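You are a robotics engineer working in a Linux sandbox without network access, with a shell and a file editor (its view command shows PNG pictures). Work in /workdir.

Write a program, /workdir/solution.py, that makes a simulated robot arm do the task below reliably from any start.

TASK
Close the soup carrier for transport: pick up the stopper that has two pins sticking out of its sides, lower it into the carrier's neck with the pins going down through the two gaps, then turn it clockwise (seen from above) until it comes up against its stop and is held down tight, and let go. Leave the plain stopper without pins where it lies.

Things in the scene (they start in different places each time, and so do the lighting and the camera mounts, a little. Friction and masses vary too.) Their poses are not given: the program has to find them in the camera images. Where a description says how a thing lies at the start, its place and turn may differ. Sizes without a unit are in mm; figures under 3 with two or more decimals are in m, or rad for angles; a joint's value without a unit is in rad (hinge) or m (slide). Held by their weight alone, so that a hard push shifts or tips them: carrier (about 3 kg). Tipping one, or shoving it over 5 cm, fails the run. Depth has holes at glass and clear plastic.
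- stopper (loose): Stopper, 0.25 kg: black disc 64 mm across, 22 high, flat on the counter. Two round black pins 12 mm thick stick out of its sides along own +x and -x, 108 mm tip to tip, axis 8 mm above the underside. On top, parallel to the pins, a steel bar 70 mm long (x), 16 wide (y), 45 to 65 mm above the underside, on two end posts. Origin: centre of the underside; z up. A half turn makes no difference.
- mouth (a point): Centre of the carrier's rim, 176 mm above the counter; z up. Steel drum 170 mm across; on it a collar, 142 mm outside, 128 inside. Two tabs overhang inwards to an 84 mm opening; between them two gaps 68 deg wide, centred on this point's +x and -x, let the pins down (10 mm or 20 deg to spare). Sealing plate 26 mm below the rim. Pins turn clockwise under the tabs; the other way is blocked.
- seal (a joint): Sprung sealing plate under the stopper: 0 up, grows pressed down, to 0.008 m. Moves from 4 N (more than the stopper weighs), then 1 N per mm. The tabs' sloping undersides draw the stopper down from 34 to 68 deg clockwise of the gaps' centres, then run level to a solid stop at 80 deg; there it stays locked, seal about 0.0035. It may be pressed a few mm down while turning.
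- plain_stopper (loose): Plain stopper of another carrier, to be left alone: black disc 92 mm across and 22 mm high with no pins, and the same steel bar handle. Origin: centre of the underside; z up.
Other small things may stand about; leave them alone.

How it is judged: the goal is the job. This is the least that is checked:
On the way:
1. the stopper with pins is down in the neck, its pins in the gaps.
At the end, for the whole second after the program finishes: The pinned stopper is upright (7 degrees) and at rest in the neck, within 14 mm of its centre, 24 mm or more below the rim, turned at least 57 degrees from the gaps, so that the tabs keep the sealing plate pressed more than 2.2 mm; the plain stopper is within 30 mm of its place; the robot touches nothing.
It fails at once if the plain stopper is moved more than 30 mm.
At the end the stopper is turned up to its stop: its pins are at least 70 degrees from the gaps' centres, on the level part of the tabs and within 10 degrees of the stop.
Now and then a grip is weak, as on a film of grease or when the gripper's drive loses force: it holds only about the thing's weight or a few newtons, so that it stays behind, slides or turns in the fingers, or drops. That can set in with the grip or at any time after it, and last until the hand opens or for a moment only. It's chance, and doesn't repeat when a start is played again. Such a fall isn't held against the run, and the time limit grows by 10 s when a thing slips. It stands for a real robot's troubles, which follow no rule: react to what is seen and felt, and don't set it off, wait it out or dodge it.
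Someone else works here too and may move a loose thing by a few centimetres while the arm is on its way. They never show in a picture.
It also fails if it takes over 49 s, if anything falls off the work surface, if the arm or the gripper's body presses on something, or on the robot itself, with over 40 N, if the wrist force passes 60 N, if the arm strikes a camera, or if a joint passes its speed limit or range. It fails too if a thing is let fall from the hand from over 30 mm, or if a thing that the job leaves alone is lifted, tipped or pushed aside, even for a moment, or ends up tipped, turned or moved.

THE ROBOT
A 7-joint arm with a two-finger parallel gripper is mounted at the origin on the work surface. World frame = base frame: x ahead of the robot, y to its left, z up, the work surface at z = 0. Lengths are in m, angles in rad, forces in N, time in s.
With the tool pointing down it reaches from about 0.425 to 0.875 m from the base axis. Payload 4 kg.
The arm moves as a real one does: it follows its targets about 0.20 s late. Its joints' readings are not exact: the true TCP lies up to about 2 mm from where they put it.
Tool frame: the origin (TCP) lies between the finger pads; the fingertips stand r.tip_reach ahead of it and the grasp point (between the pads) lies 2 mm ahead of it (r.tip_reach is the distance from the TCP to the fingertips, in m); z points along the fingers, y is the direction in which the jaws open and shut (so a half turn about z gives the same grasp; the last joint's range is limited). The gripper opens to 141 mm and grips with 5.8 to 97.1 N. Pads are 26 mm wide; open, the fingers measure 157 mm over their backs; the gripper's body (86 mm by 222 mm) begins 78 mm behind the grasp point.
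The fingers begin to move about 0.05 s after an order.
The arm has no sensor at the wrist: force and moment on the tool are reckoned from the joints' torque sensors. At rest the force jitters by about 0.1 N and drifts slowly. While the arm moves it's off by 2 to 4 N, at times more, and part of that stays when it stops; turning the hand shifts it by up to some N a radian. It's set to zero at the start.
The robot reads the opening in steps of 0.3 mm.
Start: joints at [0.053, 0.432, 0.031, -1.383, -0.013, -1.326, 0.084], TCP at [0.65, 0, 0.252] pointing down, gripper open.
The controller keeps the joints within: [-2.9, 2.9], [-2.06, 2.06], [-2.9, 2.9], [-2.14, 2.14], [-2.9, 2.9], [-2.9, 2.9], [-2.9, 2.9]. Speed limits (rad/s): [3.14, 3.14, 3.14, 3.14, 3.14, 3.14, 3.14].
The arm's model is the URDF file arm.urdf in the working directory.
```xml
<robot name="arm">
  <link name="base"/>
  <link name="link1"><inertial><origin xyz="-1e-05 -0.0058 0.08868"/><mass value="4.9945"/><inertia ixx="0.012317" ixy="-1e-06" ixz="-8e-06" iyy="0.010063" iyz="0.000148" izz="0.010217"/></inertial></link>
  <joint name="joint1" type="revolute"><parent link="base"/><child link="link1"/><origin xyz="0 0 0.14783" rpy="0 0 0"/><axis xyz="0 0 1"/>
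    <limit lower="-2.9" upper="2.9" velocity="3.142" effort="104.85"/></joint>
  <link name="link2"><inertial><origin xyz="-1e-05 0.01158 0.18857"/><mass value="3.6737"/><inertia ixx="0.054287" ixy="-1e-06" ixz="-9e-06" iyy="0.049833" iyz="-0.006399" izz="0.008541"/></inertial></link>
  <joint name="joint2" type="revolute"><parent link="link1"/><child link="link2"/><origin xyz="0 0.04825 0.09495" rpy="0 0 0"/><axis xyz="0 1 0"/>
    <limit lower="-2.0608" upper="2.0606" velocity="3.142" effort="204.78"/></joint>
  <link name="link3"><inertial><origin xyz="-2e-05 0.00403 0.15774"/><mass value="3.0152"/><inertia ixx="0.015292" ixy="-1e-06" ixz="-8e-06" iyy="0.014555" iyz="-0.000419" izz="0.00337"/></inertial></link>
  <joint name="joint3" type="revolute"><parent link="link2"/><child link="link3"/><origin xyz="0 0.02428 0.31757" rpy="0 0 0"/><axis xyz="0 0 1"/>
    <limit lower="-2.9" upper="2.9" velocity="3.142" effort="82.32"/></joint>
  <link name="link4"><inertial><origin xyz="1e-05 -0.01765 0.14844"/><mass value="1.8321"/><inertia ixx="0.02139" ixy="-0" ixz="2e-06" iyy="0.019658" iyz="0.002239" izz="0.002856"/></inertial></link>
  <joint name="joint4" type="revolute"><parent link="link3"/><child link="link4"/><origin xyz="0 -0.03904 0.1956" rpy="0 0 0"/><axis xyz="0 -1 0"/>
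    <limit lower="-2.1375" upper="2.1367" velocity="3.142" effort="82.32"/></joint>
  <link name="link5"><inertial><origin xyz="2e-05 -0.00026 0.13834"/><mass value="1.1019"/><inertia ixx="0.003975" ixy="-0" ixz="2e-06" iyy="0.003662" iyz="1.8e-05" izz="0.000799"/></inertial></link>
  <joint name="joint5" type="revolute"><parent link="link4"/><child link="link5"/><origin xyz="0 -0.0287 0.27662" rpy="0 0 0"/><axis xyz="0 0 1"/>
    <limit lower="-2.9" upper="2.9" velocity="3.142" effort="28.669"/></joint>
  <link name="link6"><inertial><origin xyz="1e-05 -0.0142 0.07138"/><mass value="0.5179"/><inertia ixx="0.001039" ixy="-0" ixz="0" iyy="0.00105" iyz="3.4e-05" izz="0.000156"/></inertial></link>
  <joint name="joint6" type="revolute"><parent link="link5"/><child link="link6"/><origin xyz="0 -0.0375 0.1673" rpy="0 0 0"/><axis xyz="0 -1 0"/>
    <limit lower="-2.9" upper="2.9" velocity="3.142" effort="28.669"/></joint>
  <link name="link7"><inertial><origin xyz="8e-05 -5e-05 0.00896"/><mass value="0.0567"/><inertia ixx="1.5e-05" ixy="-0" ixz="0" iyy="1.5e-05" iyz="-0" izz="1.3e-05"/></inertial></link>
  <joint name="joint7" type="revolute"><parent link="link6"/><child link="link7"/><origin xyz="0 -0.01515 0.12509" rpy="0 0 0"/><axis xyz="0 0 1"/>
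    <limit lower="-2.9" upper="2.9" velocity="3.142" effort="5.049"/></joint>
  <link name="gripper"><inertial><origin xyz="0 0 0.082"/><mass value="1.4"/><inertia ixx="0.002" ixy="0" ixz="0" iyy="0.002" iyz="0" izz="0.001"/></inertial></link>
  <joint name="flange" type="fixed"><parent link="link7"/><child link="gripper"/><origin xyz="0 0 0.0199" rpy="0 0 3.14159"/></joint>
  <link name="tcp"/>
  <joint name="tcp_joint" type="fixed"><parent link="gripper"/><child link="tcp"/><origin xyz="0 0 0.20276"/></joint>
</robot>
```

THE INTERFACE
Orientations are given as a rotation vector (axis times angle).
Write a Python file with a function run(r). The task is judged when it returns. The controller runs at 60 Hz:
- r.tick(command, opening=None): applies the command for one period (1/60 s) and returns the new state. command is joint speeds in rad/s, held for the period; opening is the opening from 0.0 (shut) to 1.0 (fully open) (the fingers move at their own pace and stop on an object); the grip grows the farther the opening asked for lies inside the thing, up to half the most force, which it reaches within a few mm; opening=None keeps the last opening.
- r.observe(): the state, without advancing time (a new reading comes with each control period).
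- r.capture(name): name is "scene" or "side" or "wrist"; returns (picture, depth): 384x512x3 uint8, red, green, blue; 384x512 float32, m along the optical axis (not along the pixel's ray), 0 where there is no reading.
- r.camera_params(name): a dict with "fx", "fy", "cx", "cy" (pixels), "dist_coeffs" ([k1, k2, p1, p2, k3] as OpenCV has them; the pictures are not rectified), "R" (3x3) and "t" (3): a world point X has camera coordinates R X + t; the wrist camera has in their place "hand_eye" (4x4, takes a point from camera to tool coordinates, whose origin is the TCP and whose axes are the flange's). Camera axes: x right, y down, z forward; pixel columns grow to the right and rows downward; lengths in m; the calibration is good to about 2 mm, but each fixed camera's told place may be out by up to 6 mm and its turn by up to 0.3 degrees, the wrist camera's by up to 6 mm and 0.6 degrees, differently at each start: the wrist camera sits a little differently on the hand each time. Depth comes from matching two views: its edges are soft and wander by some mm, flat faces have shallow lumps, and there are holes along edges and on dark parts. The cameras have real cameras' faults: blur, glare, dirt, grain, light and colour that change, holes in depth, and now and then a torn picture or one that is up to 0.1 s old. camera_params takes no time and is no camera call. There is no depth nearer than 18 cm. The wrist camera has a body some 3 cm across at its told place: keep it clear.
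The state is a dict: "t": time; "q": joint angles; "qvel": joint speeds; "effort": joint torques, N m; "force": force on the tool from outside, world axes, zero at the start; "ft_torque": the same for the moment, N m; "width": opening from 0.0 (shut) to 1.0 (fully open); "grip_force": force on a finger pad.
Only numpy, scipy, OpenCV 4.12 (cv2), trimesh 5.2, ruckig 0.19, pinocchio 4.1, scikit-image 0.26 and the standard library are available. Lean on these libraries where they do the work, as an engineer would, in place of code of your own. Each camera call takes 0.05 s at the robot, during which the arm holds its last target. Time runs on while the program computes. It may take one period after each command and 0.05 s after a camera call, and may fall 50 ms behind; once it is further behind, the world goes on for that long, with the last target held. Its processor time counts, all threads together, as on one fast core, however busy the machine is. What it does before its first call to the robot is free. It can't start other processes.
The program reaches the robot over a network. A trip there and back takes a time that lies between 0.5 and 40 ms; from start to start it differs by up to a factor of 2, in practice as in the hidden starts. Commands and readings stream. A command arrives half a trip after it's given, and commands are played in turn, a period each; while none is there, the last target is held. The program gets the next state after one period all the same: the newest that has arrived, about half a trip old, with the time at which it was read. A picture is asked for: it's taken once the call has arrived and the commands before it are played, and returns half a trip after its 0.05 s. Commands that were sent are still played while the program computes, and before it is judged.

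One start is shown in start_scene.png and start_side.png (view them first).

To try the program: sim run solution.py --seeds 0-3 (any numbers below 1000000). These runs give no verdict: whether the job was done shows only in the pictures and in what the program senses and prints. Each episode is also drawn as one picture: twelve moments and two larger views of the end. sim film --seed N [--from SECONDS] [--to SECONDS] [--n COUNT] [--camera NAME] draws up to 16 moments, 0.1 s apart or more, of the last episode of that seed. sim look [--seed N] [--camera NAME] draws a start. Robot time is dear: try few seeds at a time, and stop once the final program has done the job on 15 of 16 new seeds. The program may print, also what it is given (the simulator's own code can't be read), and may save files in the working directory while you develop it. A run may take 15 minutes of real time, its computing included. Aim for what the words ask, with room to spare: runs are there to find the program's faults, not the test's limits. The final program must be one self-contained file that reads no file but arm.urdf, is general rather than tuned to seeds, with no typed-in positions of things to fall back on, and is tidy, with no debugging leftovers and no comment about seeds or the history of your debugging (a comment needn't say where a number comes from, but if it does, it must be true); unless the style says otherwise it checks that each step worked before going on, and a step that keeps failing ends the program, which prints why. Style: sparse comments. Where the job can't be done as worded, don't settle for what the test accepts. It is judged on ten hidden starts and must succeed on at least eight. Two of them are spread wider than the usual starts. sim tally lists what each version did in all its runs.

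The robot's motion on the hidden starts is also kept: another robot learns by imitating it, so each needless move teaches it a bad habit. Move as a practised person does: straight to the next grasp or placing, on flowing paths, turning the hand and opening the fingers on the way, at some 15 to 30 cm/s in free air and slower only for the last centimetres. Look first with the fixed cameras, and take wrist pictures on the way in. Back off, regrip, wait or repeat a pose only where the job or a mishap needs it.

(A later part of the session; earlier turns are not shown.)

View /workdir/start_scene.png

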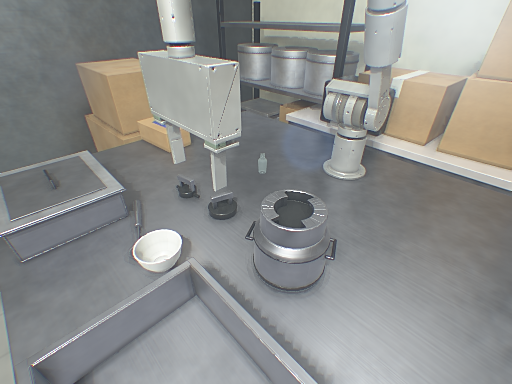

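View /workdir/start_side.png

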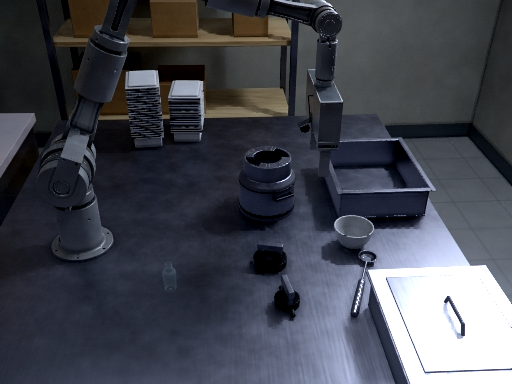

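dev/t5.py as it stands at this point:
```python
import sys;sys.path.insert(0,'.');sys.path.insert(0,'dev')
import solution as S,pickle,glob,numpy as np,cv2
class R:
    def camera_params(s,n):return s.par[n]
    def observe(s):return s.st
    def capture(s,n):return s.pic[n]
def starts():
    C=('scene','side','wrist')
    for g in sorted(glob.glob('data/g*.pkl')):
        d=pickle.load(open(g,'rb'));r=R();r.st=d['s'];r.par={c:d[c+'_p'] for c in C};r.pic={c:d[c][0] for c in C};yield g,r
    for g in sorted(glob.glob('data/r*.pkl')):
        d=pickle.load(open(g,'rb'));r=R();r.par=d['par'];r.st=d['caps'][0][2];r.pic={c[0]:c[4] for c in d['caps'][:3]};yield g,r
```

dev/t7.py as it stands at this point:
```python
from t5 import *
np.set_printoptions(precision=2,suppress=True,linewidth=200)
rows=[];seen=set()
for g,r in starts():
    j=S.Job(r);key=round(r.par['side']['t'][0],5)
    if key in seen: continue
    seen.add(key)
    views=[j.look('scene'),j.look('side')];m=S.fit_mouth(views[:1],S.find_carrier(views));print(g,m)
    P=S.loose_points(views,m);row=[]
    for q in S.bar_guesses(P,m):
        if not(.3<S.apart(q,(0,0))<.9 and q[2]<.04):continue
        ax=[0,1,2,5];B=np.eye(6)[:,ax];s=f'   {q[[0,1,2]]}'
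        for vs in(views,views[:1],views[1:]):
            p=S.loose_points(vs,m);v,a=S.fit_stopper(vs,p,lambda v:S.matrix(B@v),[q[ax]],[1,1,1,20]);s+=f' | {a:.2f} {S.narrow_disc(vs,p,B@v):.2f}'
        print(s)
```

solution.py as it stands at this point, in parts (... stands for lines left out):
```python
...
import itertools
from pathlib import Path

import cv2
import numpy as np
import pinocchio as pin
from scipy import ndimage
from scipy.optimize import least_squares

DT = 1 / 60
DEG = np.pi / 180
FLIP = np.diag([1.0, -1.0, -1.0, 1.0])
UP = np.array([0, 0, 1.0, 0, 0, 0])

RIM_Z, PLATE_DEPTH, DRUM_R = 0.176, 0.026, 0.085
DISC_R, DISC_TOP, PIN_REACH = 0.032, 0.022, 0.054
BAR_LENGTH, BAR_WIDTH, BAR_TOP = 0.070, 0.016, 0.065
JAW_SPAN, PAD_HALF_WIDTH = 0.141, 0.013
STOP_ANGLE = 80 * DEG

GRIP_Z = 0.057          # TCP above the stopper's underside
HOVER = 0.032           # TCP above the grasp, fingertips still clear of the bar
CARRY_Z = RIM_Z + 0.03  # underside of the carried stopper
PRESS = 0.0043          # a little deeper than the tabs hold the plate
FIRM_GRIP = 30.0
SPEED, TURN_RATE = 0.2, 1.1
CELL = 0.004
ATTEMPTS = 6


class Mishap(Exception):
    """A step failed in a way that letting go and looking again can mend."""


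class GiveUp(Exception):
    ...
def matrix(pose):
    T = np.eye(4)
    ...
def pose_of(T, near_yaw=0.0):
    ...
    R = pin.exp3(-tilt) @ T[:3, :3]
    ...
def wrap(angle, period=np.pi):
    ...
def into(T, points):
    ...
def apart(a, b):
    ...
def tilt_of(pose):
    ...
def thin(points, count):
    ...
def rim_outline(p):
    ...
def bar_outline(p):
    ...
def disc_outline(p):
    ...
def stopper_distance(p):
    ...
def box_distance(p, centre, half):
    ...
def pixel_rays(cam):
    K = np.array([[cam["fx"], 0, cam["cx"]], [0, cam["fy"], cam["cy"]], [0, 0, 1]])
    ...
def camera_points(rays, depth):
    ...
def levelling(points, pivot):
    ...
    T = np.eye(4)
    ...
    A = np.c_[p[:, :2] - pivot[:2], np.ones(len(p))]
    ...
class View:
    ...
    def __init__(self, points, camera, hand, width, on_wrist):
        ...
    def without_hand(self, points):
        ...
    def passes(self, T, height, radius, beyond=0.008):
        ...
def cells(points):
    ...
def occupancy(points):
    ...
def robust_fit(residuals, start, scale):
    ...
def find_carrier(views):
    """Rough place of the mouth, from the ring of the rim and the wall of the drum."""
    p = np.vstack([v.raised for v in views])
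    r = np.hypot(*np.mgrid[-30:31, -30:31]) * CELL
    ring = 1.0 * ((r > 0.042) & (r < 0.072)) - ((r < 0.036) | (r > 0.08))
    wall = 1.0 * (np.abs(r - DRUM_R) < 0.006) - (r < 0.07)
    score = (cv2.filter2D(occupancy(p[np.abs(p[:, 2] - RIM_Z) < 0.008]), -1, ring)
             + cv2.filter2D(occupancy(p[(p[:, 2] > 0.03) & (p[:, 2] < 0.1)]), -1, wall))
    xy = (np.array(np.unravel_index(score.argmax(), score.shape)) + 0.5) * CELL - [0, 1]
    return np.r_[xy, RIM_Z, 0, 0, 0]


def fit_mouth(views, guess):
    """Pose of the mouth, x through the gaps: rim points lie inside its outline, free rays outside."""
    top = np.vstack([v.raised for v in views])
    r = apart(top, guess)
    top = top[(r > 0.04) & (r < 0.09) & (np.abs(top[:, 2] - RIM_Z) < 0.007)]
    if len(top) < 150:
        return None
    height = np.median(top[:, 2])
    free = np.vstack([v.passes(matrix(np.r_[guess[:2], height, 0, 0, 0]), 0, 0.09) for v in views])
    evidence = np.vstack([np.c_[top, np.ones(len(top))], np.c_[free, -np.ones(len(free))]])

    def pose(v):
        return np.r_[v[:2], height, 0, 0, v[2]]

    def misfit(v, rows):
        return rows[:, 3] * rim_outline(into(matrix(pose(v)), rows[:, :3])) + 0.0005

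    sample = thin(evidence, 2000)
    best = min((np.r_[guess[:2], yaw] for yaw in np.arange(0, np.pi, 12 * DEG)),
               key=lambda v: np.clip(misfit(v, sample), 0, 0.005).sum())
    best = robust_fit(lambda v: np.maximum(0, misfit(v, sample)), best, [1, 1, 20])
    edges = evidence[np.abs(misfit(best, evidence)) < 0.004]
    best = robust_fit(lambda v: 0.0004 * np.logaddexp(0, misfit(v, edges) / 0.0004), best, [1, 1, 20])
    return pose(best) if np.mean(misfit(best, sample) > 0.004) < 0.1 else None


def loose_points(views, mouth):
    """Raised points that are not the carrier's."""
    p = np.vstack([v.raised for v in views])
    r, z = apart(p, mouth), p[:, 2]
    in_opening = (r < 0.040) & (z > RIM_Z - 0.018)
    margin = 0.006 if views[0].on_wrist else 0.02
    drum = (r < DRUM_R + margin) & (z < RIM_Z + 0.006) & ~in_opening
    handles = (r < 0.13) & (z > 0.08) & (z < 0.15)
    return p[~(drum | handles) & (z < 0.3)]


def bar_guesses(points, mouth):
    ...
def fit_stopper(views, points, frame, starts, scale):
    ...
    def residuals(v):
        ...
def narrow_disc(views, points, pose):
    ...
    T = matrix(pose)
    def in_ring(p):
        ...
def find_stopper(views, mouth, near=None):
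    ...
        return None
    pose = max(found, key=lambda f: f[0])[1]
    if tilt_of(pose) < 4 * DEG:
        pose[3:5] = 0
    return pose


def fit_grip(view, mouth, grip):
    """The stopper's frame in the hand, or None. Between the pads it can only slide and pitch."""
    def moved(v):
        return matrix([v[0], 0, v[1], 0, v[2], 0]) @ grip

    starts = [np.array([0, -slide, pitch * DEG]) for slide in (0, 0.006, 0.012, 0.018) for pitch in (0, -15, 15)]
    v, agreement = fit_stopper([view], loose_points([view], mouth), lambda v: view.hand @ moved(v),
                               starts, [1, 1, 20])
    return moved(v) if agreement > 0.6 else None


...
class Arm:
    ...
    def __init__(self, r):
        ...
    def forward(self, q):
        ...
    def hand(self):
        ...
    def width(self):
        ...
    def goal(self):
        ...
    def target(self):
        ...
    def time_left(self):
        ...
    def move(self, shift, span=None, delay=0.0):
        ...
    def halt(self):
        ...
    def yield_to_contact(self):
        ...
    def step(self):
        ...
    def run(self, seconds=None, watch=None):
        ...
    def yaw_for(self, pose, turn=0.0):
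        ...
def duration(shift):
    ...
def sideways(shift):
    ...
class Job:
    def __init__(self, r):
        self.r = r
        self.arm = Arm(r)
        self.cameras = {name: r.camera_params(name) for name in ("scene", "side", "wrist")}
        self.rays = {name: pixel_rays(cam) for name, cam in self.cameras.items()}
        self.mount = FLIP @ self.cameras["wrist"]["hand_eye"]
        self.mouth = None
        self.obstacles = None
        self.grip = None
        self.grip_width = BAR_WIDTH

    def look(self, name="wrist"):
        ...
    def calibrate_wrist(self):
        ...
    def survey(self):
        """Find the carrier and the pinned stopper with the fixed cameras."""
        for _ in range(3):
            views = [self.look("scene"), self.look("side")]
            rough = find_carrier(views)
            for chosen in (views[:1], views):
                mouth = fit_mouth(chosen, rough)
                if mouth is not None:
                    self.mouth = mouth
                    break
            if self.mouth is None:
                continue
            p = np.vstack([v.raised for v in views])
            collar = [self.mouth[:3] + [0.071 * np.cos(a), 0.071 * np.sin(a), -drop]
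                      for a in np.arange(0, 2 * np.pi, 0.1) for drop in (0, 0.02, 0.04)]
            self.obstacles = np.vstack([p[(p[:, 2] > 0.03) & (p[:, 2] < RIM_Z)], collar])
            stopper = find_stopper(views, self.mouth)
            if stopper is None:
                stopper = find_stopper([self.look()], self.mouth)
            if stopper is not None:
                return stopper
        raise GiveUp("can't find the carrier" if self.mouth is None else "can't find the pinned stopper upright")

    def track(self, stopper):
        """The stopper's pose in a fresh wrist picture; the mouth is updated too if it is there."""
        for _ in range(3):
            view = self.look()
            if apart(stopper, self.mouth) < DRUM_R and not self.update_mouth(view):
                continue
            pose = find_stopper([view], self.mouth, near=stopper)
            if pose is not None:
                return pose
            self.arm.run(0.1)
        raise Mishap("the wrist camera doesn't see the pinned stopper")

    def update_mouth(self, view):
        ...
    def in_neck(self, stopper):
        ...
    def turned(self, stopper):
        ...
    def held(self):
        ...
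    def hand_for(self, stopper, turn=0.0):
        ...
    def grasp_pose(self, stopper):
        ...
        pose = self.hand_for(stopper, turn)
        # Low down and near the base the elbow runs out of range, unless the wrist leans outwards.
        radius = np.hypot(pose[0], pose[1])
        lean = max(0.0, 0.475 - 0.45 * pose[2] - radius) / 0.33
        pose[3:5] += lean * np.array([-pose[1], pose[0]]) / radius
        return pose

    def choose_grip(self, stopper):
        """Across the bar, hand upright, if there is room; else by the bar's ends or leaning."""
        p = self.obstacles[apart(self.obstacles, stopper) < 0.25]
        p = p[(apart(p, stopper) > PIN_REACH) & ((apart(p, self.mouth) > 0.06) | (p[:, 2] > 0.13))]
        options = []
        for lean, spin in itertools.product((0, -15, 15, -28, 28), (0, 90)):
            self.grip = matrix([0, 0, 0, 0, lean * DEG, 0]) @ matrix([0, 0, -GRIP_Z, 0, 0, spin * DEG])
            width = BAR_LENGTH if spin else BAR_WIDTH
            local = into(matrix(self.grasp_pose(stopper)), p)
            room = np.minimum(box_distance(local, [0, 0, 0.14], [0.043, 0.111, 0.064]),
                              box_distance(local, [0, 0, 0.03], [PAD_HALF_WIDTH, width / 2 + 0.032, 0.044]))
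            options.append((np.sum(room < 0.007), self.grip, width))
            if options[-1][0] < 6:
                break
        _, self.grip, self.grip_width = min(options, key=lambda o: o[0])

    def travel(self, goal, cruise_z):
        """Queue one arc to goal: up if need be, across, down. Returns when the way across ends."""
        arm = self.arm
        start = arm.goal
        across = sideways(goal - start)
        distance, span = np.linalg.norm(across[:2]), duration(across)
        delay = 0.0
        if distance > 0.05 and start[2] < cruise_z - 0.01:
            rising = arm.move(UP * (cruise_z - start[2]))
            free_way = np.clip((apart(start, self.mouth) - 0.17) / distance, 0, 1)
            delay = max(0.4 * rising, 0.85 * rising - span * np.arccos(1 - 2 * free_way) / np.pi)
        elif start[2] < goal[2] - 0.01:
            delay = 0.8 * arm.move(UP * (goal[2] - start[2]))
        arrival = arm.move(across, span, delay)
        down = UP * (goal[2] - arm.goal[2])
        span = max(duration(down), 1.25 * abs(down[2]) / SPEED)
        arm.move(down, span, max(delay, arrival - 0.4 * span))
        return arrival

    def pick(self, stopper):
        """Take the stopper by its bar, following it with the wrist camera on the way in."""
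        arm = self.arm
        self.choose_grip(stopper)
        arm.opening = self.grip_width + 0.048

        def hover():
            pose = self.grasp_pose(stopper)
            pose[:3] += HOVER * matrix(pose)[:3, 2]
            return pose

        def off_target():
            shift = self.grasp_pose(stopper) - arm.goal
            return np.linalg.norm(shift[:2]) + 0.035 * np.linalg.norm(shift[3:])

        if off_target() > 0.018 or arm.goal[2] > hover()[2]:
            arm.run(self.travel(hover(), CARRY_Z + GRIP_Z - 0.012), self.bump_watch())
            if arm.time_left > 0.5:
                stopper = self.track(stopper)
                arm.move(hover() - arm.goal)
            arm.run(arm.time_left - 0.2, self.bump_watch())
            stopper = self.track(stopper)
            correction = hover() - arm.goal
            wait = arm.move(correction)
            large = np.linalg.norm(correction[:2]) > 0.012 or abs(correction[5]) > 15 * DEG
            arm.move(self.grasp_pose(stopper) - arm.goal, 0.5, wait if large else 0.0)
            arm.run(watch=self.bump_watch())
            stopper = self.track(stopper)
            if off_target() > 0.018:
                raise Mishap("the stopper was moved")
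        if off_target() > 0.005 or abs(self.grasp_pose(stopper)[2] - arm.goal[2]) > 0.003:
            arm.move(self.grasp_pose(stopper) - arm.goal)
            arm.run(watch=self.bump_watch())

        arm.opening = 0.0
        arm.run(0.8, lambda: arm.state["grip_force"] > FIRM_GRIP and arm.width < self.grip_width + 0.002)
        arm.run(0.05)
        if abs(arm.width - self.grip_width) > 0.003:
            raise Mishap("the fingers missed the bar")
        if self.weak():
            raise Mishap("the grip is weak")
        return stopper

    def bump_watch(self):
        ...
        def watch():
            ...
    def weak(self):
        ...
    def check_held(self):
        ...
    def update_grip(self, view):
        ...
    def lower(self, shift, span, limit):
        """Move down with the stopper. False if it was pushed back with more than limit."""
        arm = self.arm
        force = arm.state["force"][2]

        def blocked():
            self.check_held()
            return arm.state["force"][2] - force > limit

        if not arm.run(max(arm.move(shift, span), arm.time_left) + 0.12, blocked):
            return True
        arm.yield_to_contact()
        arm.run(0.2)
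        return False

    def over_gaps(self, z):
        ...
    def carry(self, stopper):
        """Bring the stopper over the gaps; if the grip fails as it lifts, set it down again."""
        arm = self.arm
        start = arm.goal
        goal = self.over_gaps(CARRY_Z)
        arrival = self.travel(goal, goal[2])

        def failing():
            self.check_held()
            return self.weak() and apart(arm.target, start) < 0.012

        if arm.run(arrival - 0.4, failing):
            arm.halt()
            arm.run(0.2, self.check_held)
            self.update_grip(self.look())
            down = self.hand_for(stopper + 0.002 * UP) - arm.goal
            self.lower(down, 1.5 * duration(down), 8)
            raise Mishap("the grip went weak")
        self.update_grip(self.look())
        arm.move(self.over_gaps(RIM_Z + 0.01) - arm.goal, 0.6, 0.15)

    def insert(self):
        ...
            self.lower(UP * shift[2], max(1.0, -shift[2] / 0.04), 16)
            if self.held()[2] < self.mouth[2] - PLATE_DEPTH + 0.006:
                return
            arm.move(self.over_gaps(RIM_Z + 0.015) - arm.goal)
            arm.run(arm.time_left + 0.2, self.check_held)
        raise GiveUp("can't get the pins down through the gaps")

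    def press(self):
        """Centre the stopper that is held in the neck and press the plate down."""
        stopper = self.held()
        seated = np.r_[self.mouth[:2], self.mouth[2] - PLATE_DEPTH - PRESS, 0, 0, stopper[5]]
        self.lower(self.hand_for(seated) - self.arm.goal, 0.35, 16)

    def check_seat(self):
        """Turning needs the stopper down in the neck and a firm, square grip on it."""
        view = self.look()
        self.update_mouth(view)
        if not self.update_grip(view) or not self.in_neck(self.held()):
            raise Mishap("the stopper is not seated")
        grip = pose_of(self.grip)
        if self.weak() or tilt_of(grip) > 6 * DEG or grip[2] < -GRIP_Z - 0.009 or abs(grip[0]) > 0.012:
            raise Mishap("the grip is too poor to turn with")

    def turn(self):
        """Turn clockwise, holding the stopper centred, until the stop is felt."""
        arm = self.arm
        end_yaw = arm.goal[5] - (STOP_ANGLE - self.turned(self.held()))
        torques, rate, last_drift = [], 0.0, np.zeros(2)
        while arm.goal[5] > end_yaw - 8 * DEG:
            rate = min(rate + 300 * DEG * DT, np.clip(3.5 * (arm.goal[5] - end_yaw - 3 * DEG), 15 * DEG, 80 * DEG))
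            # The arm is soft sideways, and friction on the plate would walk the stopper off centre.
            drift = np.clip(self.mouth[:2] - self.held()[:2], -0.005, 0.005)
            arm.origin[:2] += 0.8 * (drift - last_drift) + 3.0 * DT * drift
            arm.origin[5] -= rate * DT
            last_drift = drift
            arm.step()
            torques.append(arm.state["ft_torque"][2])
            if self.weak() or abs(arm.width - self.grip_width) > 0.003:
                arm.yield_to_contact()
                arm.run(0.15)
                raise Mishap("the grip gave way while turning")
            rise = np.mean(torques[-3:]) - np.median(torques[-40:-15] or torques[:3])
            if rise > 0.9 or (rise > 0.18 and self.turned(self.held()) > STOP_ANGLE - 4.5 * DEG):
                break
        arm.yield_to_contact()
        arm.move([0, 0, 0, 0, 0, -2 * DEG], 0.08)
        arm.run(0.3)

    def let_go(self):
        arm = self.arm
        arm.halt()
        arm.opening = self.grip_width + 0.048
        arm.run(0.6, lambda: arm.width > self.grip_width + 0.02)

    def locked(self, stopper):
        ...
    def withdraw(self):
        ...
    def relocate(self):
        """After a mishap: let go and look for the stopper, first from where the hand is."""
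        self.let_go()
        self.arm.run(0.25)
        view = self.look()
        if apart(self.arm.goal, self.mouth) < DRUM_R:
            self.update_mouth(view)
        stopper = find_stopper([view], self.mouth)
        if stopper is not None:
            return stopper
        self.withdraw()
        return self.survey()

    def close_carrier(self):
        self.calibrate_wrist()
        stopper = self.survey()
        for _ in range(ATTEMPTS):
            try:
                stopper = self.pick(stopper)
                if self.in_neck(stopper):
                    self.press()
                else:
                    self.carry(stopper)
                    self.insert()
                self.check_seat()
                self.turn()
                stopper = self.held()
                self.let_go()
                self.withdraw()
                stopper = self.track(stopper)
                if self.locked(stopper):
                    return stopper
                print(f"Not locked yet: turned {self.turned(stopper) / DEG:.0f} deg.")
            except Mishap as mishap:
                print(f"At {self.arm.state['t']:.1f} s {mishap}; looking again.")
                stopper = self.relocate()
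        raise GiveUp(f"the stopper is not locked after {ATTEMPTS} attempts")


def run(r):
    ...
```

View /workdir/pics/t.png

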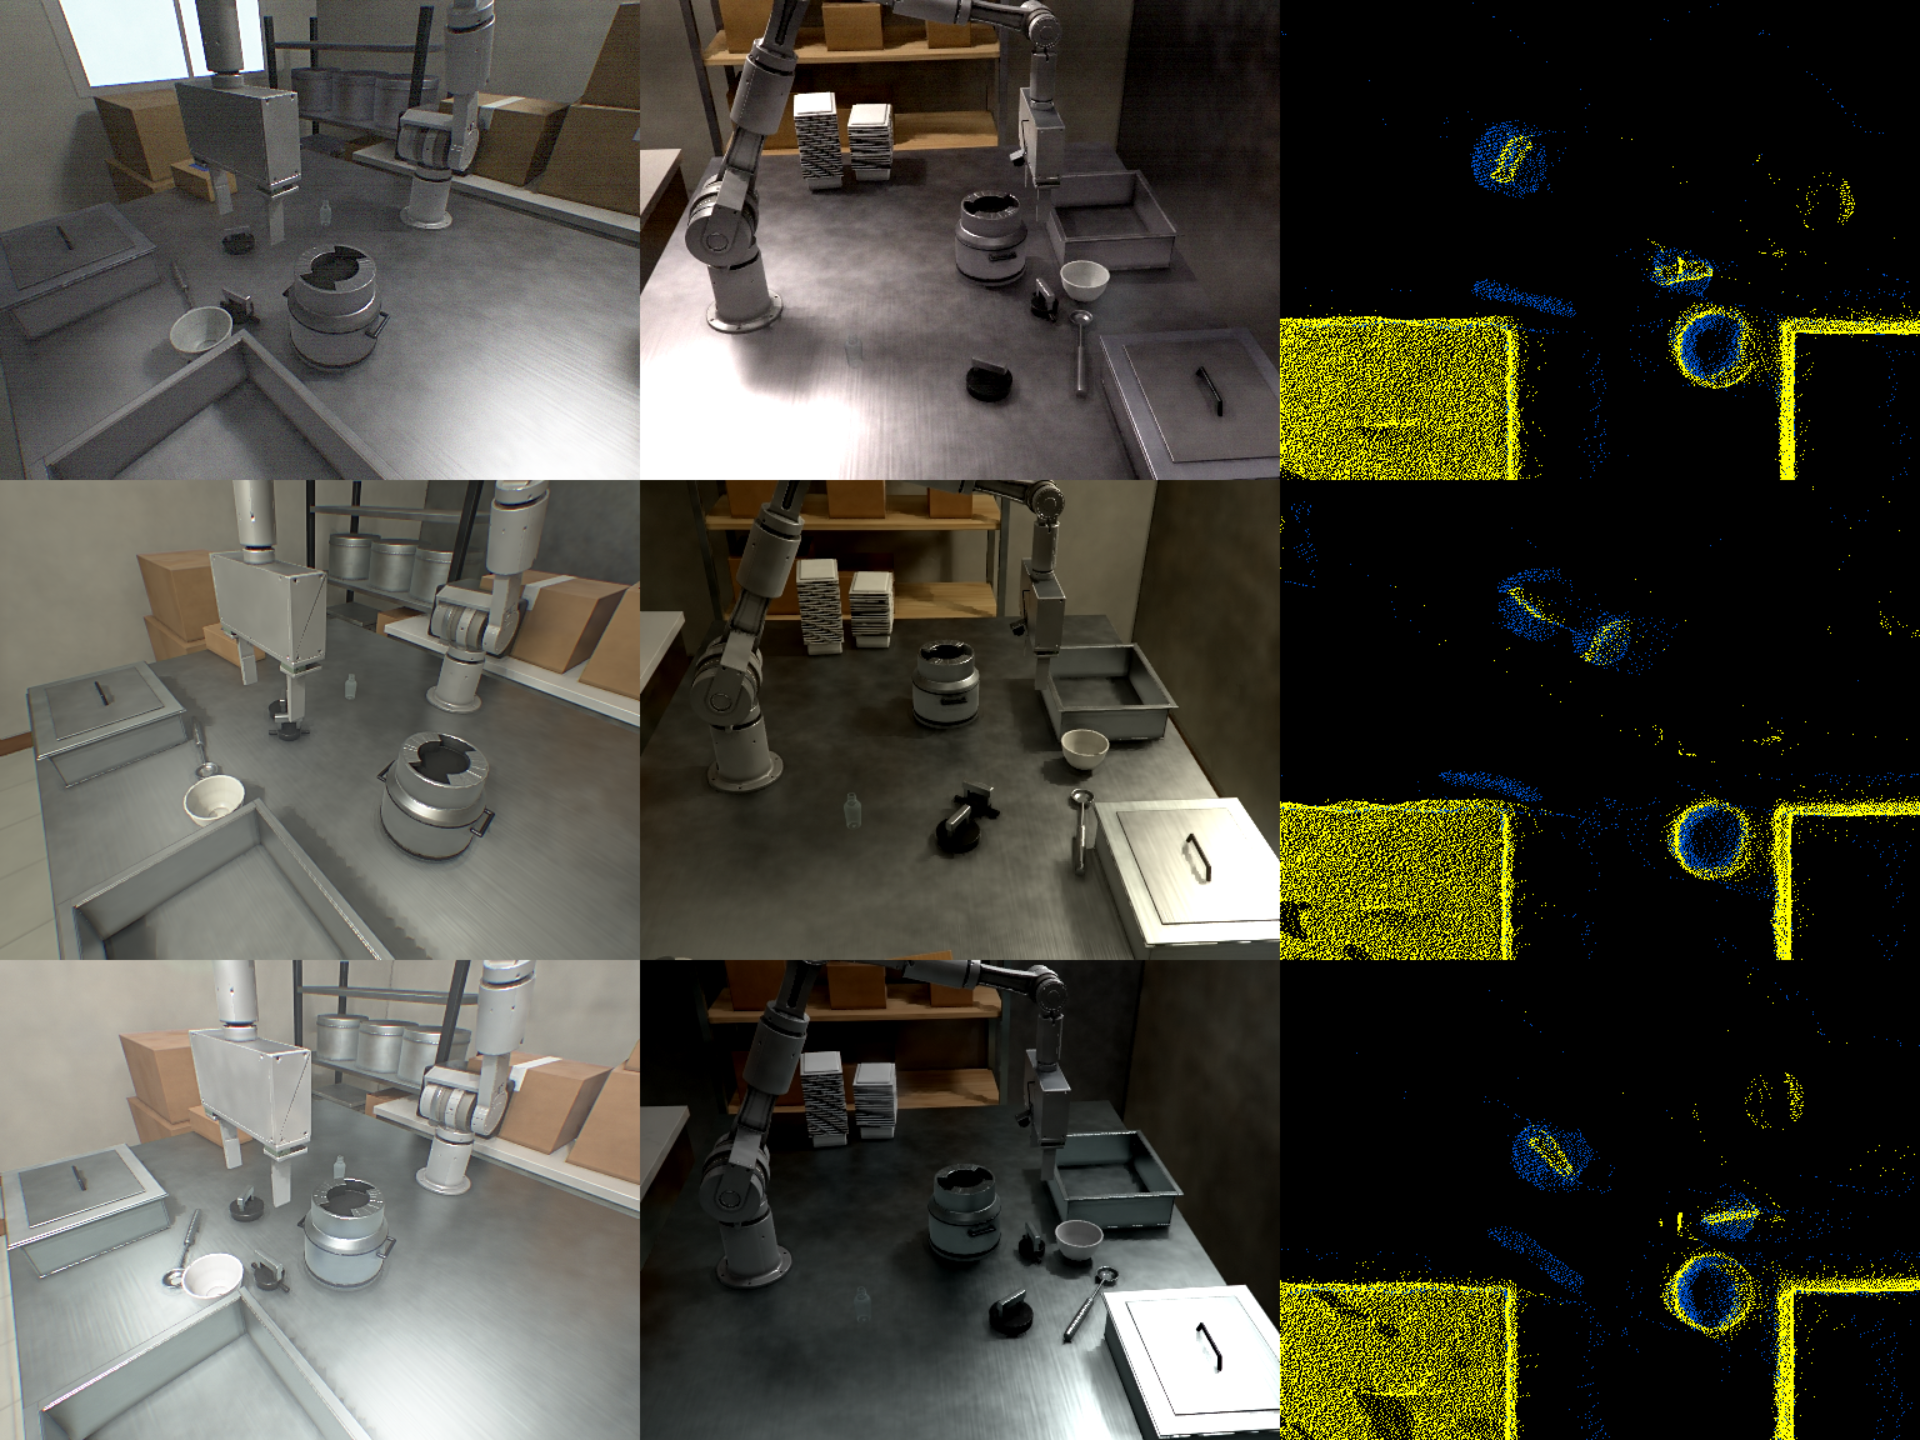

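```bash
cd /workdir; export OMP_NUM_THREADS=1 OPENBLAS_NUM_THREADS=1; python - <<'E'
s=open('solution.py').read()
def rep(a,b):
    global s
    assert s.count(a)==1,(s.count(a),a);s=s.replace(a,b)
a=s.index("def loose_points");b=s.index("# Motion")
s=s[:a]+'''def loose_points(view, mouth):
    """Raised points that are not the carrier's."""
    p = view.raised
    r, z = apart(p, mouth), p[:, 2]
    in_opening = (r < 0.040) & (z > RIM_Z - 0.018)
    drum = (r < DRUM_R + (0.006 if view.on_wrist else 0.02)) & (z < RIM_Z + 0.006) & ~in_opening
    handles = (r < 0.13) & (z > 0.08) & (z < 0.15)
    return p[~(drum | handles) & (z < 0.3) & (apart(p, (0, 0)) < 1)]


def bar_guesses(points, mouth):
    """A stopper pose for each bar-sized blob, on the counter or on top of the carrier."""
    z, on_carrier = points[:, 2], apart(points, mouth) < DRUM_R
    for low, high in ((0.044, 0.095), (0.059, 0.072)):
        p = points[np.where(on_carrier, z > RIM_Z + 0.02, (z > low) & (z < high))]
        labels = ndimage.label(cv2.dilate(occupancy(p), np.ones((2, 2))), np.ones((3, 3)))[0][cells(p)]
        for label in np.flatnonzero(np.bincount(labels) >= 30):
            blob = p[labels == label]
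            centre = np.median(blob[:, :2], axis=0)
            variance, axes = np.linalg.eigh(np.cov(blob[:, :2].T))
            if 0.01 ** 2 < variance[1] < 0.032 ** 2 and variance[0] < 0.016 ** 2 and 0.3 < np.hypot(*centre) < 0.9:
                yield np.r_[centre, np.percentile(blob[:, 2], 75) - BAR_TOP, 0, 0, np.arctan2(axes[1, 1], axes[0, 1])]


def fit_stopper(view, points, frame, starts, scale):
    """Fit the stopper's shape; frame maps the free parameters to its 4x4 pose.

    Returns the parameters and the share of the evidence that agrees with them.
    """
    points = points[np.linalg.norm(into(frame(starts[0]), points) - [0, 0, 0.03], axis=1) < 0.06]
    if len(points) < 60:
        return starts[0], 0.0
    points = thin(points, 900)
    v = min(starts, key=lambda s: np.minimum(np.abs(stopper_distance(into(frame(s), points))), 0.006).sum())
    free = [(outline, thin(view.passes(frame(v), top - 0.001, 0.05), 900))
            for outline, top in ((bar_outline, BAR_TOP), (disc_outline, DISC_TOP))]

    def residuals(v):
        T = frame(v)
        return np.concatenate([stopper_distance(into(T, points))]
                              + [np.minimum(0, outline(into(T, p)) - 0.0005) for outline, p in free])

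    v = robust_fit(residuals, v, scale)
    wrong = np.abs(residuals(v)) > (0.004 if view.on_wrist else 0.008)
    heights = into(frame(v), points[~wrong[:len(points)]])[:, 2]
    bar_seen = min(1.0, np.sum(heights > 0.05) / 50)
    return v, bar_seen * len(heights) / (len(points) + wrong[len(points):].sum())


def narrow_disc(view, points, pose):
    """Share of free rays in the ring that only the plain stopper's disc fills."""
    T = matrix(pose)

    def in_ring(p):
        return (np.abs(np.hypot(p[:, 0], p[:, 1]) - 0.04) < 0.004) & (np.abs(p[:, 1]) > 0.01)

    p = into(T, points[apart(points, pose) < 0.06])
    filled = np.sum(in_ring(p) & (np.abs(p[:, 2] - DISC_TOP) < 0.009))
    free = np.sum(in_ring(into(T, view.passes(T, DISC_TOP, 0.044, beyond=0.011))))
    return free / (free + filled + 5)


def spot_stopper(views, mouth, ruled_out):
    """Rough pose of the likeliest pinned stopper in the fixed views, or None.

    The cameras disagree by some mm, so each one is fitted on its own.
    """
    def upright(v):
        return np.r_[v[:3], 0, 0, v[3]]

    clouds = [loose_points(view, mouth) for view in views]
    tried, found = [], []
    for guess in itertools.chain(*(bar_guesses(cloud, mouth) for cloud in clouds)):
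        if any(apart(guess, place) < 0.015 for place in tried) or any(apart(guess, p) < 0.03 for p in ruled_out):
            continue
        tried.append(guess)
        fits = [fit_stopper(view, cloud, lambda v: matrix(upright(v)), [guess[[0, 1, 2, 5]]], [1, 1, 1, 20])
                for view, cloud in zip(views, clouds)]
        narrow = np.average([narrow_disc(view, cloud, upright(v)) for view, cloud, (v, _) in zip(views, clouds, fits)],
                            weights=[agreement ** 4 + 1e-9 for _, agreement in fits])
        v, agreement = max(fits, key=lambda f: f[1])
        off_counter = 0.0 if apart(v, mouth) < DRUM_R else abs(v[2])
        if agreement > 0.55 and narrow > 0.4 and off_counter < 0.03:
            found.append((agreement + narrow - 20 * off_counter, upright(v)))
    return max(found, key=lambda f: f[0])[1] if found else None


def find_stopper(view, mouth, near, within):
    """Exact pose of the pinned stopper in a wrist view, or None."""
    points = loose_points(view, mouth)
    top = matrix([0, 0, BAR_TOP, 0, 0, 0])
    leans = [top @ matrix([0, 0, 0, a * DEG, b * DEG, 0]) @ np.linalg.inv(top)
             for a in (0, -20, 20) for b in (0, -20, 20)]
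    guesses = bar_guesses(points[apart(points, near) < within + 0.06], mouth)
    for guess in sorted((g for g in guesses if apart(g, near) < within), key=lambda g: apart(g, near))[:4]:
        starts = [pose_of(matrix(guess) @ lean) for lean in leans]
        pose, agreement = fit_stopper(view, points, matrix, starts, [1, 1, 1, 20, 20, 20])
        if agreement > 0.7 and narrow_disc(view, points, pose) > 0.7 and tilt_of(pose) < 40 * DEG:
            pose[3:5] *= tilt_of(pose) > 4 * DEG
            return pose
    return None


def fit_grip(view, mouth, grip):
    """The stopper's frame in the hand, or None. Between the pads it can only slide and pitch."""
    def moved(v):
        return matrix([v[0], 0, v[1], 0, v[2], 0]) @ grip

    starts = [np.array([0, -slide, pitch * DEG]) for slide in (0, 0.006, 0.012, 0.018) for pitch in (0, -15, 15)]
    v, agreement = fit_stopper(view, loose_points(view, mouth), lambda v: view.hand @ moved(v), starts, [1, 1, 20])
    v[2] *= abs(v[2]) > 2 * DEG
    return moved(v) if agreement > 0.6 else None


'''+s[b:]
rep("""            stopper = find_stopper(views, self.mouth)
            if stopper is None:
                stopper = find_stopper([self.look()], self.mouth)
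""","""            stopper = spot_stopper(views, self.mouth, self.ruled_out)
            if stopper is None:
                stopper = find_stopper(self.look(), self.mouth, self.arm.goal, 0.5)
""")
rep("""        raise GiveUp("can't find the carrier" if self.mouth is None else "can't find the pinned stopper upright")""",
"""        raise GiveUp("can't find the carrier" if self.mouth is None
                     else "the pinned stopper is out of sight or has toppled over")""")
rep("find_stopper([view], self.mouth, near=stopper)","find_stopper(view, self.mouth, stopper, 0.09)")
rep("""        raise Mishap("the wrist camera doesn't""","""        self.ruled_out.append(stopper)
        raise Mishap("the wrist camera doesn't""")
rep("stopper = find_stopper([view], self.mouth)","stopper = find_stopper(view, self.mouth, self.arm.goal, 0.25)")
rep("        self.obstacles = None\n","        self.obstacles = None\n        self.ruled_out = []\n")
a=s.index("    def choose_grip");b=s.index("    def travel")
s=s[:a]+'''    def crowding(self, stopper, margin):
        """How many obstacle points lie within margin of the open hand at the grasp."""
        p = self.obstacles[apart(self.obstacles, stopper) < 0.25]
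        p = into(matrix(self.grasp_pose(stopper)), p[apart(p, stopper) > PIN_REACH])
        body = box_distance(p, [0, 0, 0.14], [0.043, 0.111, 0.064])
        fingers = box_distance(p, [0, 0, 0.03], [PAD_HALF_WIDTH, self.grip_width / 2 + FINGER_ROOM / 2 + 0.008, 0.044])
        return np.sum((body < margin) | (fingers < margin / 2))

    def choose_grip(self, stopper):
        """Across the bar, hand upright, if there is room; else by the bar's ends or leaning."""
        options = []
        for lean, spin in itertools.product((0, -15, 15, -28, 28), (0, 90)):
            self.grip = matrix([0, 0, 0, 0, lean * DEG, 0]) @ matrix([0, 0, -GRIP_Z, 0, 0, spin * DEG])
            self.grip_width = BAR_LENGTH if spin else BAR_WIDTH
            options.append((self.crowding(stopper, 0.012), self.grip, self.grip_width))
            if options[-1][0] < STRAY_POINTS or self.in_neck(stopper):
                return
        _, self.grip, self.grip_width = min(options, key=lambda o: o[0])

'''+s[b:]
s=s.replace("self.grip_width + 0.048","self.grip_width + FINGER_ROOM")
rep("PRESS = 0.0043          #","FINGER_ROOM = 0.048     # opening beyond the bar\nPRESS = 0.0048          #")
rep("CELL = 0.004\n","CELL = 0.004\nSTRAY_POINTS = 6\n")
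rep("""            self.obstacles = np.vstack([p[(p[:, 2] > 0.03) & (p[:, 2] < RIM_Z)], collar])
            stopper = spot_stopper(views, self.mouth, self.ruled_out)
            if stopper is None:
                stopper = find_stopper(self.look(), self.mouth, self.arm.goal, 0.5)
            if stopper is not None:
                return stopper
""","""@@""")
a=s.index("            p = np.vstack([v.raised for v in views])\n            collar");b=s.index("@@")
s=s[:a]+'''            stopper = spot_stopper(views, self.mouth, self.ruled_out)
            if stopper is None:
                stopper = find_stopper(self.look(), self.mouth, self.arm.goal, 0.5)
            if stopper is not None:
                self.obstacles = obstacles(views, self.mouth, stopper)
                return stopper
'''+s[b+2:]
rep("def fit_grip(",'''def obstacles(views, mouth, stopper):
    """Points the hand must keep clear of. The carrier's far side is unseen, so it comes from its known shape."""
    p = np.vstack([loose_points(view, mouth) for view in views])
    p = p[(p[:, 2] > 0.035) & (p[:, 2] < RIM_Z) & (apart(p, stopper) > PIN_REACH)]
    neighbours = cKDTree(p).query_ball_point(p, 0.008, return_length=True)
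    carrier = [[mouth[0] + radius * np.cos(a), mouth[1] + radius * np.sin(a), z]
               for a in np.arange(0, 2 * np.pi, 0.07)
               for radius, z in ((0.071, RIM_Z), (0.071, 0.158), (0.071, 0.14), (DRUM_R, 0.125), (DRUM_R, 0.09))]
    return np.vstack([p[neighbours > 8], carrier])


def fit_grip(''')
rep("from scipy.optimize import least_squares\n","from scipy.optimize import least_squares\nfrom scipy.spatial import cKDTree\n")
rep("""    neighbours = cKDTree(p).query_ball_point(p, 0.008, return_length=True)
""","""    _, voxel, counts = np.unique((p // 0.012) @ [1e6, 1e3, 1], return_inverse=True, return_counts=True)
""")
rep("p[neighbours > 8]","p[counts[voxel] > 5]")
rep("from scipy.spatial import cKDTree\n","")
rep("        if distance > 0.05 and start[2] < cruise_z - 0.01:","        if (distance > 0.05 or abs(across[5]) > 30 * DEG) and start[2] < cruise_z - 0.01:")
rep("- 0.17) / distance, 0, 1)","- 0.17) / (distance + 1e-6), 0, 1)")
rep("""        def off_target():""","""        def follow():
            crowding = self.crowding(stopper, 0.005)
            seen = self.track(stopper)
            if self.crowding(seen, 0.005) > crowding + STRAY_POINTS:
                raise Mishap("the stopper was moved to where this grip has no room")
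            return seen

        def off_target():""")
rep("""                stopper = self.track(stopper)
                arm.move(hover() - arm.goal)""","""                stopper = follow()
                arm.move(hover() - arm.goal)""")
rep("""            stopper = self.track(stopper)
            correction""","""            stopper = follow()
            correction""")
rep("""            stopper = self.track(stopper)
            if off_target()""","""            stopper = follow()
            if off_target()""")
a=s.index("    def press(self)");b=s.index("    def turn(self)")
s=s[:a]+'''    def press(self):
        """Check that the stopper is down in the neck in a firm, square grip, and press the plate down."""
        arm = self.arm
        view = self.look()
        if not (self.update_mouth(view) and self.update_grip(view)):
            view = self.look()
            if not (self.update_mouth(view) and self.update_grip(view)):
                raise Mishap("the stopper can't be seen in the neck")
        # The joints' readings, which steer the press, put the hand a little higher or lower than the picture does.
        self.mouth[2] -= view.hand[2, 3] - arm.hand[2, 3]
        stopper, grip = self.held(), pose_of(self.grip)
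        if not self.in_neck(stopper):
            raise Mishap("the stopper is not seated")
        if self.weak() or tilt_of(grip) > 6 * DEG or grip[2] < -GRIP_Z - 0.009 or abs(grip[0]) > 0.012:
            raise Mishap("the grip is too poor to turn with")
        shift = UP * (self.mouth[2] - PLATE_DEPTH - PRESS - (matrix(arm.goal) @ self.grip)[2, 3])
        arm.move(shift, 0.25)
        if shift[2] < -0.002:
            arm.run(watch=self.check_held)

'''+s[b:]
rep("""                if self.in_neck(stopper):
                    self.press()
                else:
                    self.carry(stopper)
                    self.insert()
                self.check_seat()
""","""                if not self.in_neck(stopper):
                    self.carry(stopper)
                    self.insert()
                self.press()
""")
rep("""        def failing():
            self.check_held()
            return self.weak() and apart(arm.target, start) < 0.012
""","""        force = arm.state["force"][2]

        def failing():
            self.check_held()
            return apart(arm.target, start) < 0.012 and (self.weak() or force - arm.state["force"][2] > 20)
""")
rep("""        arrival = self.travel(goal, goal[2])

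        force""","""        arrival = self.travel(goal, goal[2])
        force""")
rep('raise Mishap("the grip went weak")','raise Mishap("the stopper did not lift cleanly")')
open('solution.py','w').write(s)
E
cat > dev/t7.py <<'E'
from t5 import *
import time
np.set_printoptions(precision=3,suppress=True,linewidth=200)
seen=set()
_max=max
def mx(*a,**k):
    if isinstance(a[0],list) and len(a)==1 and np.shape(a[0][0][1])==(6,): print('    ',[(round(f[0],2),f[1][:2]) for f in a[0]],end='')
    return _max(*a,**k)
S.max=mx
for g,r in starts():
    key=round(r.par['side']['t'][0],5)
    if key in seen: continue
    seen.add(key);t=time.process_time()
    j=S.Job(r);j.calibrate_wrist();s=j.survey();j.choose_grip(s);print('\n',g,s[[0,1,2,5]],'d',round(S.apart(s,j.mouth),3),'grip',S.pose_of(j.grip)[4:],j.crowding(s,.012),round(time.process_time()-t,2))
E
python dev/t7.py
```

```text
     [(np.float64(1.47), array([ 0.587, -0.397])), (np.float64(0.98), array([0.743, 0.124])), (np.float64(1.06), array([ 0.752, -0.012])), (np.float64(1.12), array([0.115, 0.592])), (np.float64(1.06), array([0.264, 0.631]))]
 data/g17482641.pkl [ 0.587 -0.397 -0.001  2.835] d 0.62 grip [0. 0.] 0 0.42
     [(np.float64(0.96), array([0.126, 0.594])), (np.float64(1.69), array([ 0.471, -0.278])), (np.float64(1.13), array([0.777, 0.006]))]
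 data/g17482644.pkl [ 0.471 -0.278 -0.     2.309] d 0.449 grip [0. 0.] 0 0.33
     [(np.float64(1.77), array([ 0.534, -0.426])), (np.float64(0.94), array([0.137, 0.577])), (np.float64(1.82), array([ 0.535, -0.426]))]
 data/g17482650.pkl [ 0.535 -0.426  0.001  1.916] d 0.657 grip [0. 0.] 0 0.46
     [(np.float64(1.57), array([ 0.578, -0.388])), (np.float64(1.05), array([0.136, 0.577])), (np.float64(1.2), array([0.273, 0.615])), (np.float64(1.55), array([ 0.579, -0.388]))]
 data/g17482721.pkl [ 0.578 -0.388 -0.001  2.792] d 0.592 grip [0. 0.] 0 0.36
     [(np.float64(1.83), array([ 0.522, -0.096])), (np.float64(1.07), array([0.122, 0.592])), (np.float64(1.15), array([0.261, 0.631]))]
 data/g17485892.pkl [ 0.522 -0.096  0.     1.831] d 0.218 grip [0. 0.] 0 0.25
     [(np.float64(1.7), array([ 0.527, -0.301])), (np.float64(1.08), array([ 0.763, -0.057])), (np.float64(0.97), array([0.261, 0.617])), (np.float64(1.27), array([0.116, 0.582]))]
 data/g17486215.pkl [ 0.527 -0.301 -0.002  1.925] d 0.572 grip [0. 0.] 0 0.34
     [(np.float64(1.84), array([ 0.655, -0.183])), (np.float64(0.92), array([0.125, 0.595])), (np.float64(1.01), array([0.27 , 0.635]))]
 data/g17486848.pkl [ 0.655 -0.183 -0.     1.686] d 0.458 grip [0. 0.] 0 0.32
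     [(np.float64(1.55), array([ 0.519, -0.3  ])), (np.float64(1.01), array([0.739, 0.019])), (np.float64(0.95), array([0.259, 0.624])), (np.float64(1.23), array([0.119, 0.589]))]
 data/g17486886.pkl [ 0.519 -0.3    0.    -3.042] d 0.572 grip [0. 0.] 0 0.33
     [(np.float64(1.77), array([ 0.59 , -0.354])), (np.float64(1.19), array([ 0.732, -0.05 ])), (np.float64(0.84), array([0.127, 0.585])), (np.float64(0.83), array([0.26 , 0.623])), (np.float64(1.39), array([ 0.743, -0.51 ]))]
 data/g18720443.pkl [ 0.59  -0.354  0.001  1.978] d 0.472 grip [0. 0.] 0 0.41
     [(np.float64(1.07), array([ 0.77 , -0.016])), (np.float64(0.96), array([0.116, 0.589])), (np.float64(0.87), array([0.253, 0.623])), (np.float64(1.75), array([ 0.475, -0.197])), (np.float64(1.36), array([ 0.734, -0.421]))]
 data/g18720487.pkl [ 0.475 -0.197 -0.003  1.385] d 0.436 grip [0. 0.] 0 0.43
     [(np.float64(1.67), array([ 0.665, -0.059])), (np.float64(1.0), array([ 0.432, -0.731])), (np.float64(1.74), array([ 0.665, -0.059]))]
 data/g18720504.pkl [ 0.665 -0.059 -0.001  1.785] d 0.208 grip [0. 0.] 0 0.37
     [(np.float64(1.05), array([0.745, 0.113])), (np.float64(1.03), array([0.121, 0.58 ])), (np.float64(1.7), array([ 0.45 , -0.267])), (np.float64(1.26), array([0.276, 0.62 ]))]
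 data/g18720505.pkl [ 0.45  -0.267 -0.002  0.731] d 0.482 grip [0. 0.] 0 0.37
     [(np.float64(1.7), array([ 0.67, -0.2 ])), (np.float64(0.95), array([0.748, 0.097])), (np.float64(1.03), array([0.271, 0.615])), (np.float64(1.74), array([ 0.67, -0.2 ])), (np.float64(1.31), array([ 0.745, -0.415]))]
 data/g18725761.pkl [ 0.67  -0.2   -0.     2.107] d 0.399 grip [0. 0.] 0 0.45
     [(np.float64(1.78), array([ 0.488, -0.168])), (np.float64(1.2), array([0.259, 0.639])), (np.float64(1.41), array([ 0.742, -0.454]))]
 data/g18725763.pkl [ 0.488 -0.168  0.     0.926] d 0.451 grip [0. 0.] 0 0.4
     [(np.float64(1.03), array([0.128, 0.578])), (np.float64(1.8), array([ 0.466, -0.308]))]
 data/g18725784.pkl [ 0.466 -0.308  0.001  1.079] d 0.656 grip [0. 0.] 0 0.28
     [(np.float64(1.72), array([ 0.4  , -0.171])), (np.float64(0.94), array([0.114, 0.59 ])), (np.float64(1.69), array([ 0.399, -0.172])), (np.float64(0.98), array([ 0.696, -0.04 ])), (np.float64(1.26), array([ 0.731, -0.022])), (np.float64(1.19), array([0.264, 0.631]))]
 data/g18725786.pkl [ 0.4   -0.171 -0.001 -2.649] d 0.439 grip [0. 0.] 0 0.5
     [(np.float64(1.48), array([ 0.428, -0.22 ])), (np.float64(0.92), array([0.131, 0.584])), (np.float64(1.51), array([ 0.429, -0.221]))]
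 data/g18730560.pkl [ 0.429 -0.221 -0.002  3.136] d 0.522 grip [0. 0.] 0 0.41
     [(np.float64(1.78), array([0.542, 0.013])), (np.float64(1.38), array([ 0.781, -0.003])), (np.float64(1.01), array([0.275, 0.613])), (np.float64(1.79), array([0.542, 0.012])), (np.float64(1.26), array([0.602, 0.174])), (np.float64(1.26), array([0.129, 0.572]))]
 data/g18730920.pkl [ 0.542  0.012  0.    -2.558] d 0.253 grip [0. 0.] 0 0.43
     [(np.float64(1.69), array([ 0.54 , -0.397])), (np.float64(1.1), array([0.128, 0.585])), (np.float64(1.74), array([ 0.54 , -0.397]))]
 data/g18730921.pkl [ 0.54  -0.397  0.002  1.262] d 0.633 grip [0. 0.] 0 0.36
     [(np.float64(1.79), array([ 0.614, -0.108])), (np.float64(1.16), array([ 0.756, -0.016])), (np.float64(1.09), array([ 0.773, -0.095])), (np.float64(0.97), array([0.131, 0.568])), (np.float64(1.82), array([ 0.614, -0.108]))]
 data/g18730962.pkl [ 0.614 -0.108 -0.    -2.533] d 0.391 grip [0. 0.] 0 0.5
     [(np.float64(1.09), array([0.129, 0.572])), (np.float64(1.09), array([0.27 , 0.616])), (np.float64(1.33), array([ 0.516, -0.171]))]
 data/g18735661.pkl [ 0.516 -0.171  0.004  2.448] d 0.41 grip [0. 0.] 0 0.39
     [(np.float64(1.06), array([ 0.703, -0.068])), (np.float64(1.04), array([0.128, 0.581])), (np.float64(1.82), array([ 0.417, -0.336]))]
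 data/g18736103.pkl [ 0.417 -0.336  0.     2.095] d 0.633 grip [0. 0.] 0 0.39
     [(np.float64(1.71), array([ 0.603, -0.161])), (np.float64(1.08), array([0.129, 0.589])), (np.float64(0.95), array([0.275, 0.628]))]
 data/g18736194.pkl [ 0.603 -0.161 -0.    -2.995] d 0.31 grip [0. 0.] 0 0.41
     [(np.float64(1.75), array([ 0.548, -0.362])), (np.float64(1.26), array([ 0.782, -0.05 ])), (np.float64(0.96), array([0.125, 0.575])), (np.float64(1.73), array([ 0.548, -0.362]))]
 data/g18736326.pkl [ 0.548 -0.362 -0.     2.048] d 0.445 grip [0. 0.] 0 0.31
     [(np.float64(1.75), array([ 0.535, -0.237])), (np.float64(1.21), array([ 0.774, -0.037])), (np.float64(0.99), array([0.133, 0.581])), (np.float64(1.02), array([0.277, 0.621]))]
 data/g18741127.pkl [ 0.535 -0.237 -0.    -2.827] d 0.542 grip [0. 0.] 0 0.47
     [(np.float64(1.47), array([ 0.48 , -0.395])), (np.float64(1.05), array([ 0.76 , -0.016])), (np.float64(1.05), array([0.286, 0.629])), (np.float64(1.28), array([0.127, 0.586])), (np.float64(1.48), array([ 0.479, -0.395]))]
 data/g18741379.pkl [ 0.479 -0.395 -0.     2.848] d 0.762 grip [0. 0.] 0 0.4
     [(np.float64(1.82), array([ 0.566, -0.235])), (np.float64(1.16), array([ 0.765, -0.055])), (np.float64(1.11), array([0.277, 0.631])), (np.float64(1.23), array([0.127, 0.587]))]
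 data/g18741851.pkl [ 0.566 -0.235 -0.001  1.546] d 0.506 grip [0. 0.] 0 0.36
     [(np.float64(1.66), array([ 0.42 , -0.168])), (np.float64(0.99), array([0.117, 0.586])), (np.float64(0.9), array([0.257, 0.616]))]
 data/g18746159.pkl [ 0.42  -0.168 -0.002  2.03 ] d 0.403 grip [0. 0.] 0 0.27
     [(np.float64(0.86), array([0.125, 0.576])), (np.float64(1.8), array([ 0.395, -0.399])), (np.float64(1.12), array([0.274, 0.625]))]
 data/g18746594.pkl [ 0.395 -0.399 -0.001  2.403] d 0.581 grip [0. 0.] 0 0.38
     [(np.float64(1.77), array([0.638, 0.001])), (np.float64(1.09), array([0.13 , 0.583])), (np.float64(0.94), array([0.278, 0.621]))]
 data/g18747077.pkl [ 0.638  0.001 -0.     1.722] d 0.162 grip [0.    1.571] 0 0.38
     [(np.float64(1.43), array([ 0.471, -0.359])), (np.float64(1.05), array([0.135, 0.573])), (np.float64(1.16), array([0.28, 0.61])), (np.float64(1.36), array([ 0.745, -0.382]))]
 data/g18747083.pkl [ 0.471 -0.359 -0.001  2.329] d 0.427 grip [0. 0.] 0 0.35
     [(np.float64(1.71), array([0.591, 0.055])), (np.float64(0.9), array([0.115, 0.589])), (np.float64(0.91), array([0.254, 0.629])), (np.float64(1.17), array([0.244, 0.629]))]
 data/r18507244.pkl [ 0.591  0.055 -0.002  1.398] d 0.22 grip [0. 0.] 0 0.33
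     [(np.float64(1.03), array([0.267, 0.628])), (np.float64(1.66), array([ 0.499, -0.269])), (np.float64(1.28), array([0.14, 0.59]))]
 data/r18509386.pkl [ 0.499 -0.269 -0.003  1.201] d 0.434 grip [0. 0.] 0 0.29
     [(np.float64(1.69), array([ 0.571, -0.136])), (np.float64(1.01), array([ 0.688, -0.051])), (np.float64(1.06), array([0.702, 0.022])), (np.float64(1.03), array([0.135, 0.571]))]
 data/r18514353.pkl [ 0.571 -0.136 -0.     2.259] d 0.31 grip [0. 0.] 0 0.36
     [(np.float64(1.66), array([ 0.514, -0.177])), (np.float64(1.0), array([0.128, 0.568])), (np.float64(0.81), array([0.278, 0.609])), (np.float64(1.45), array([ 0.508, -0.187]))]
 data/r18515247.pkl [ 0.514 -0.177 -0.     2.697] d 0.435 grip [0. 0.] 0 0.35
     [(np.float64(1.31), array([ 0.46 , -0.099])), (np.float64(1.83), array([ 0.589, -0.174])), (np.float64(0.84), array([0.257, 0.623])), (np.float64(1.25), array([0.118, 0.591]))]
 data/r18588933.pkl [ 0.589 -0.174  0.     1.696] d 0.323 grip [0. 0.] 0 0.38
     [(np.float64(1.76), array([ 0.613, -0.159])), (np.float64(1.23), array([0.11 , 0.585])), (np.float64(1.39), array([ 0.735, -0.508]))]
 data/r18608665.pkl [ 0.613 -0.159 -0.     2.08 ] d 0.52 grip [0. 0.] 0 0.3
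     [(np.float64(1.8), array([0.507, 0.01 ])), (np.float64(0.96), array([0.265, 0.622])), (np.float64(1.79), array([0.507, 0.01 ])), (np.float64(1.24), array([0.118, 0.583]))]
 data/r18635420.pkl [ 0.507  0.01  -0.001  1.149] d 0.211 grip [0. 0.] 0 0.33
```

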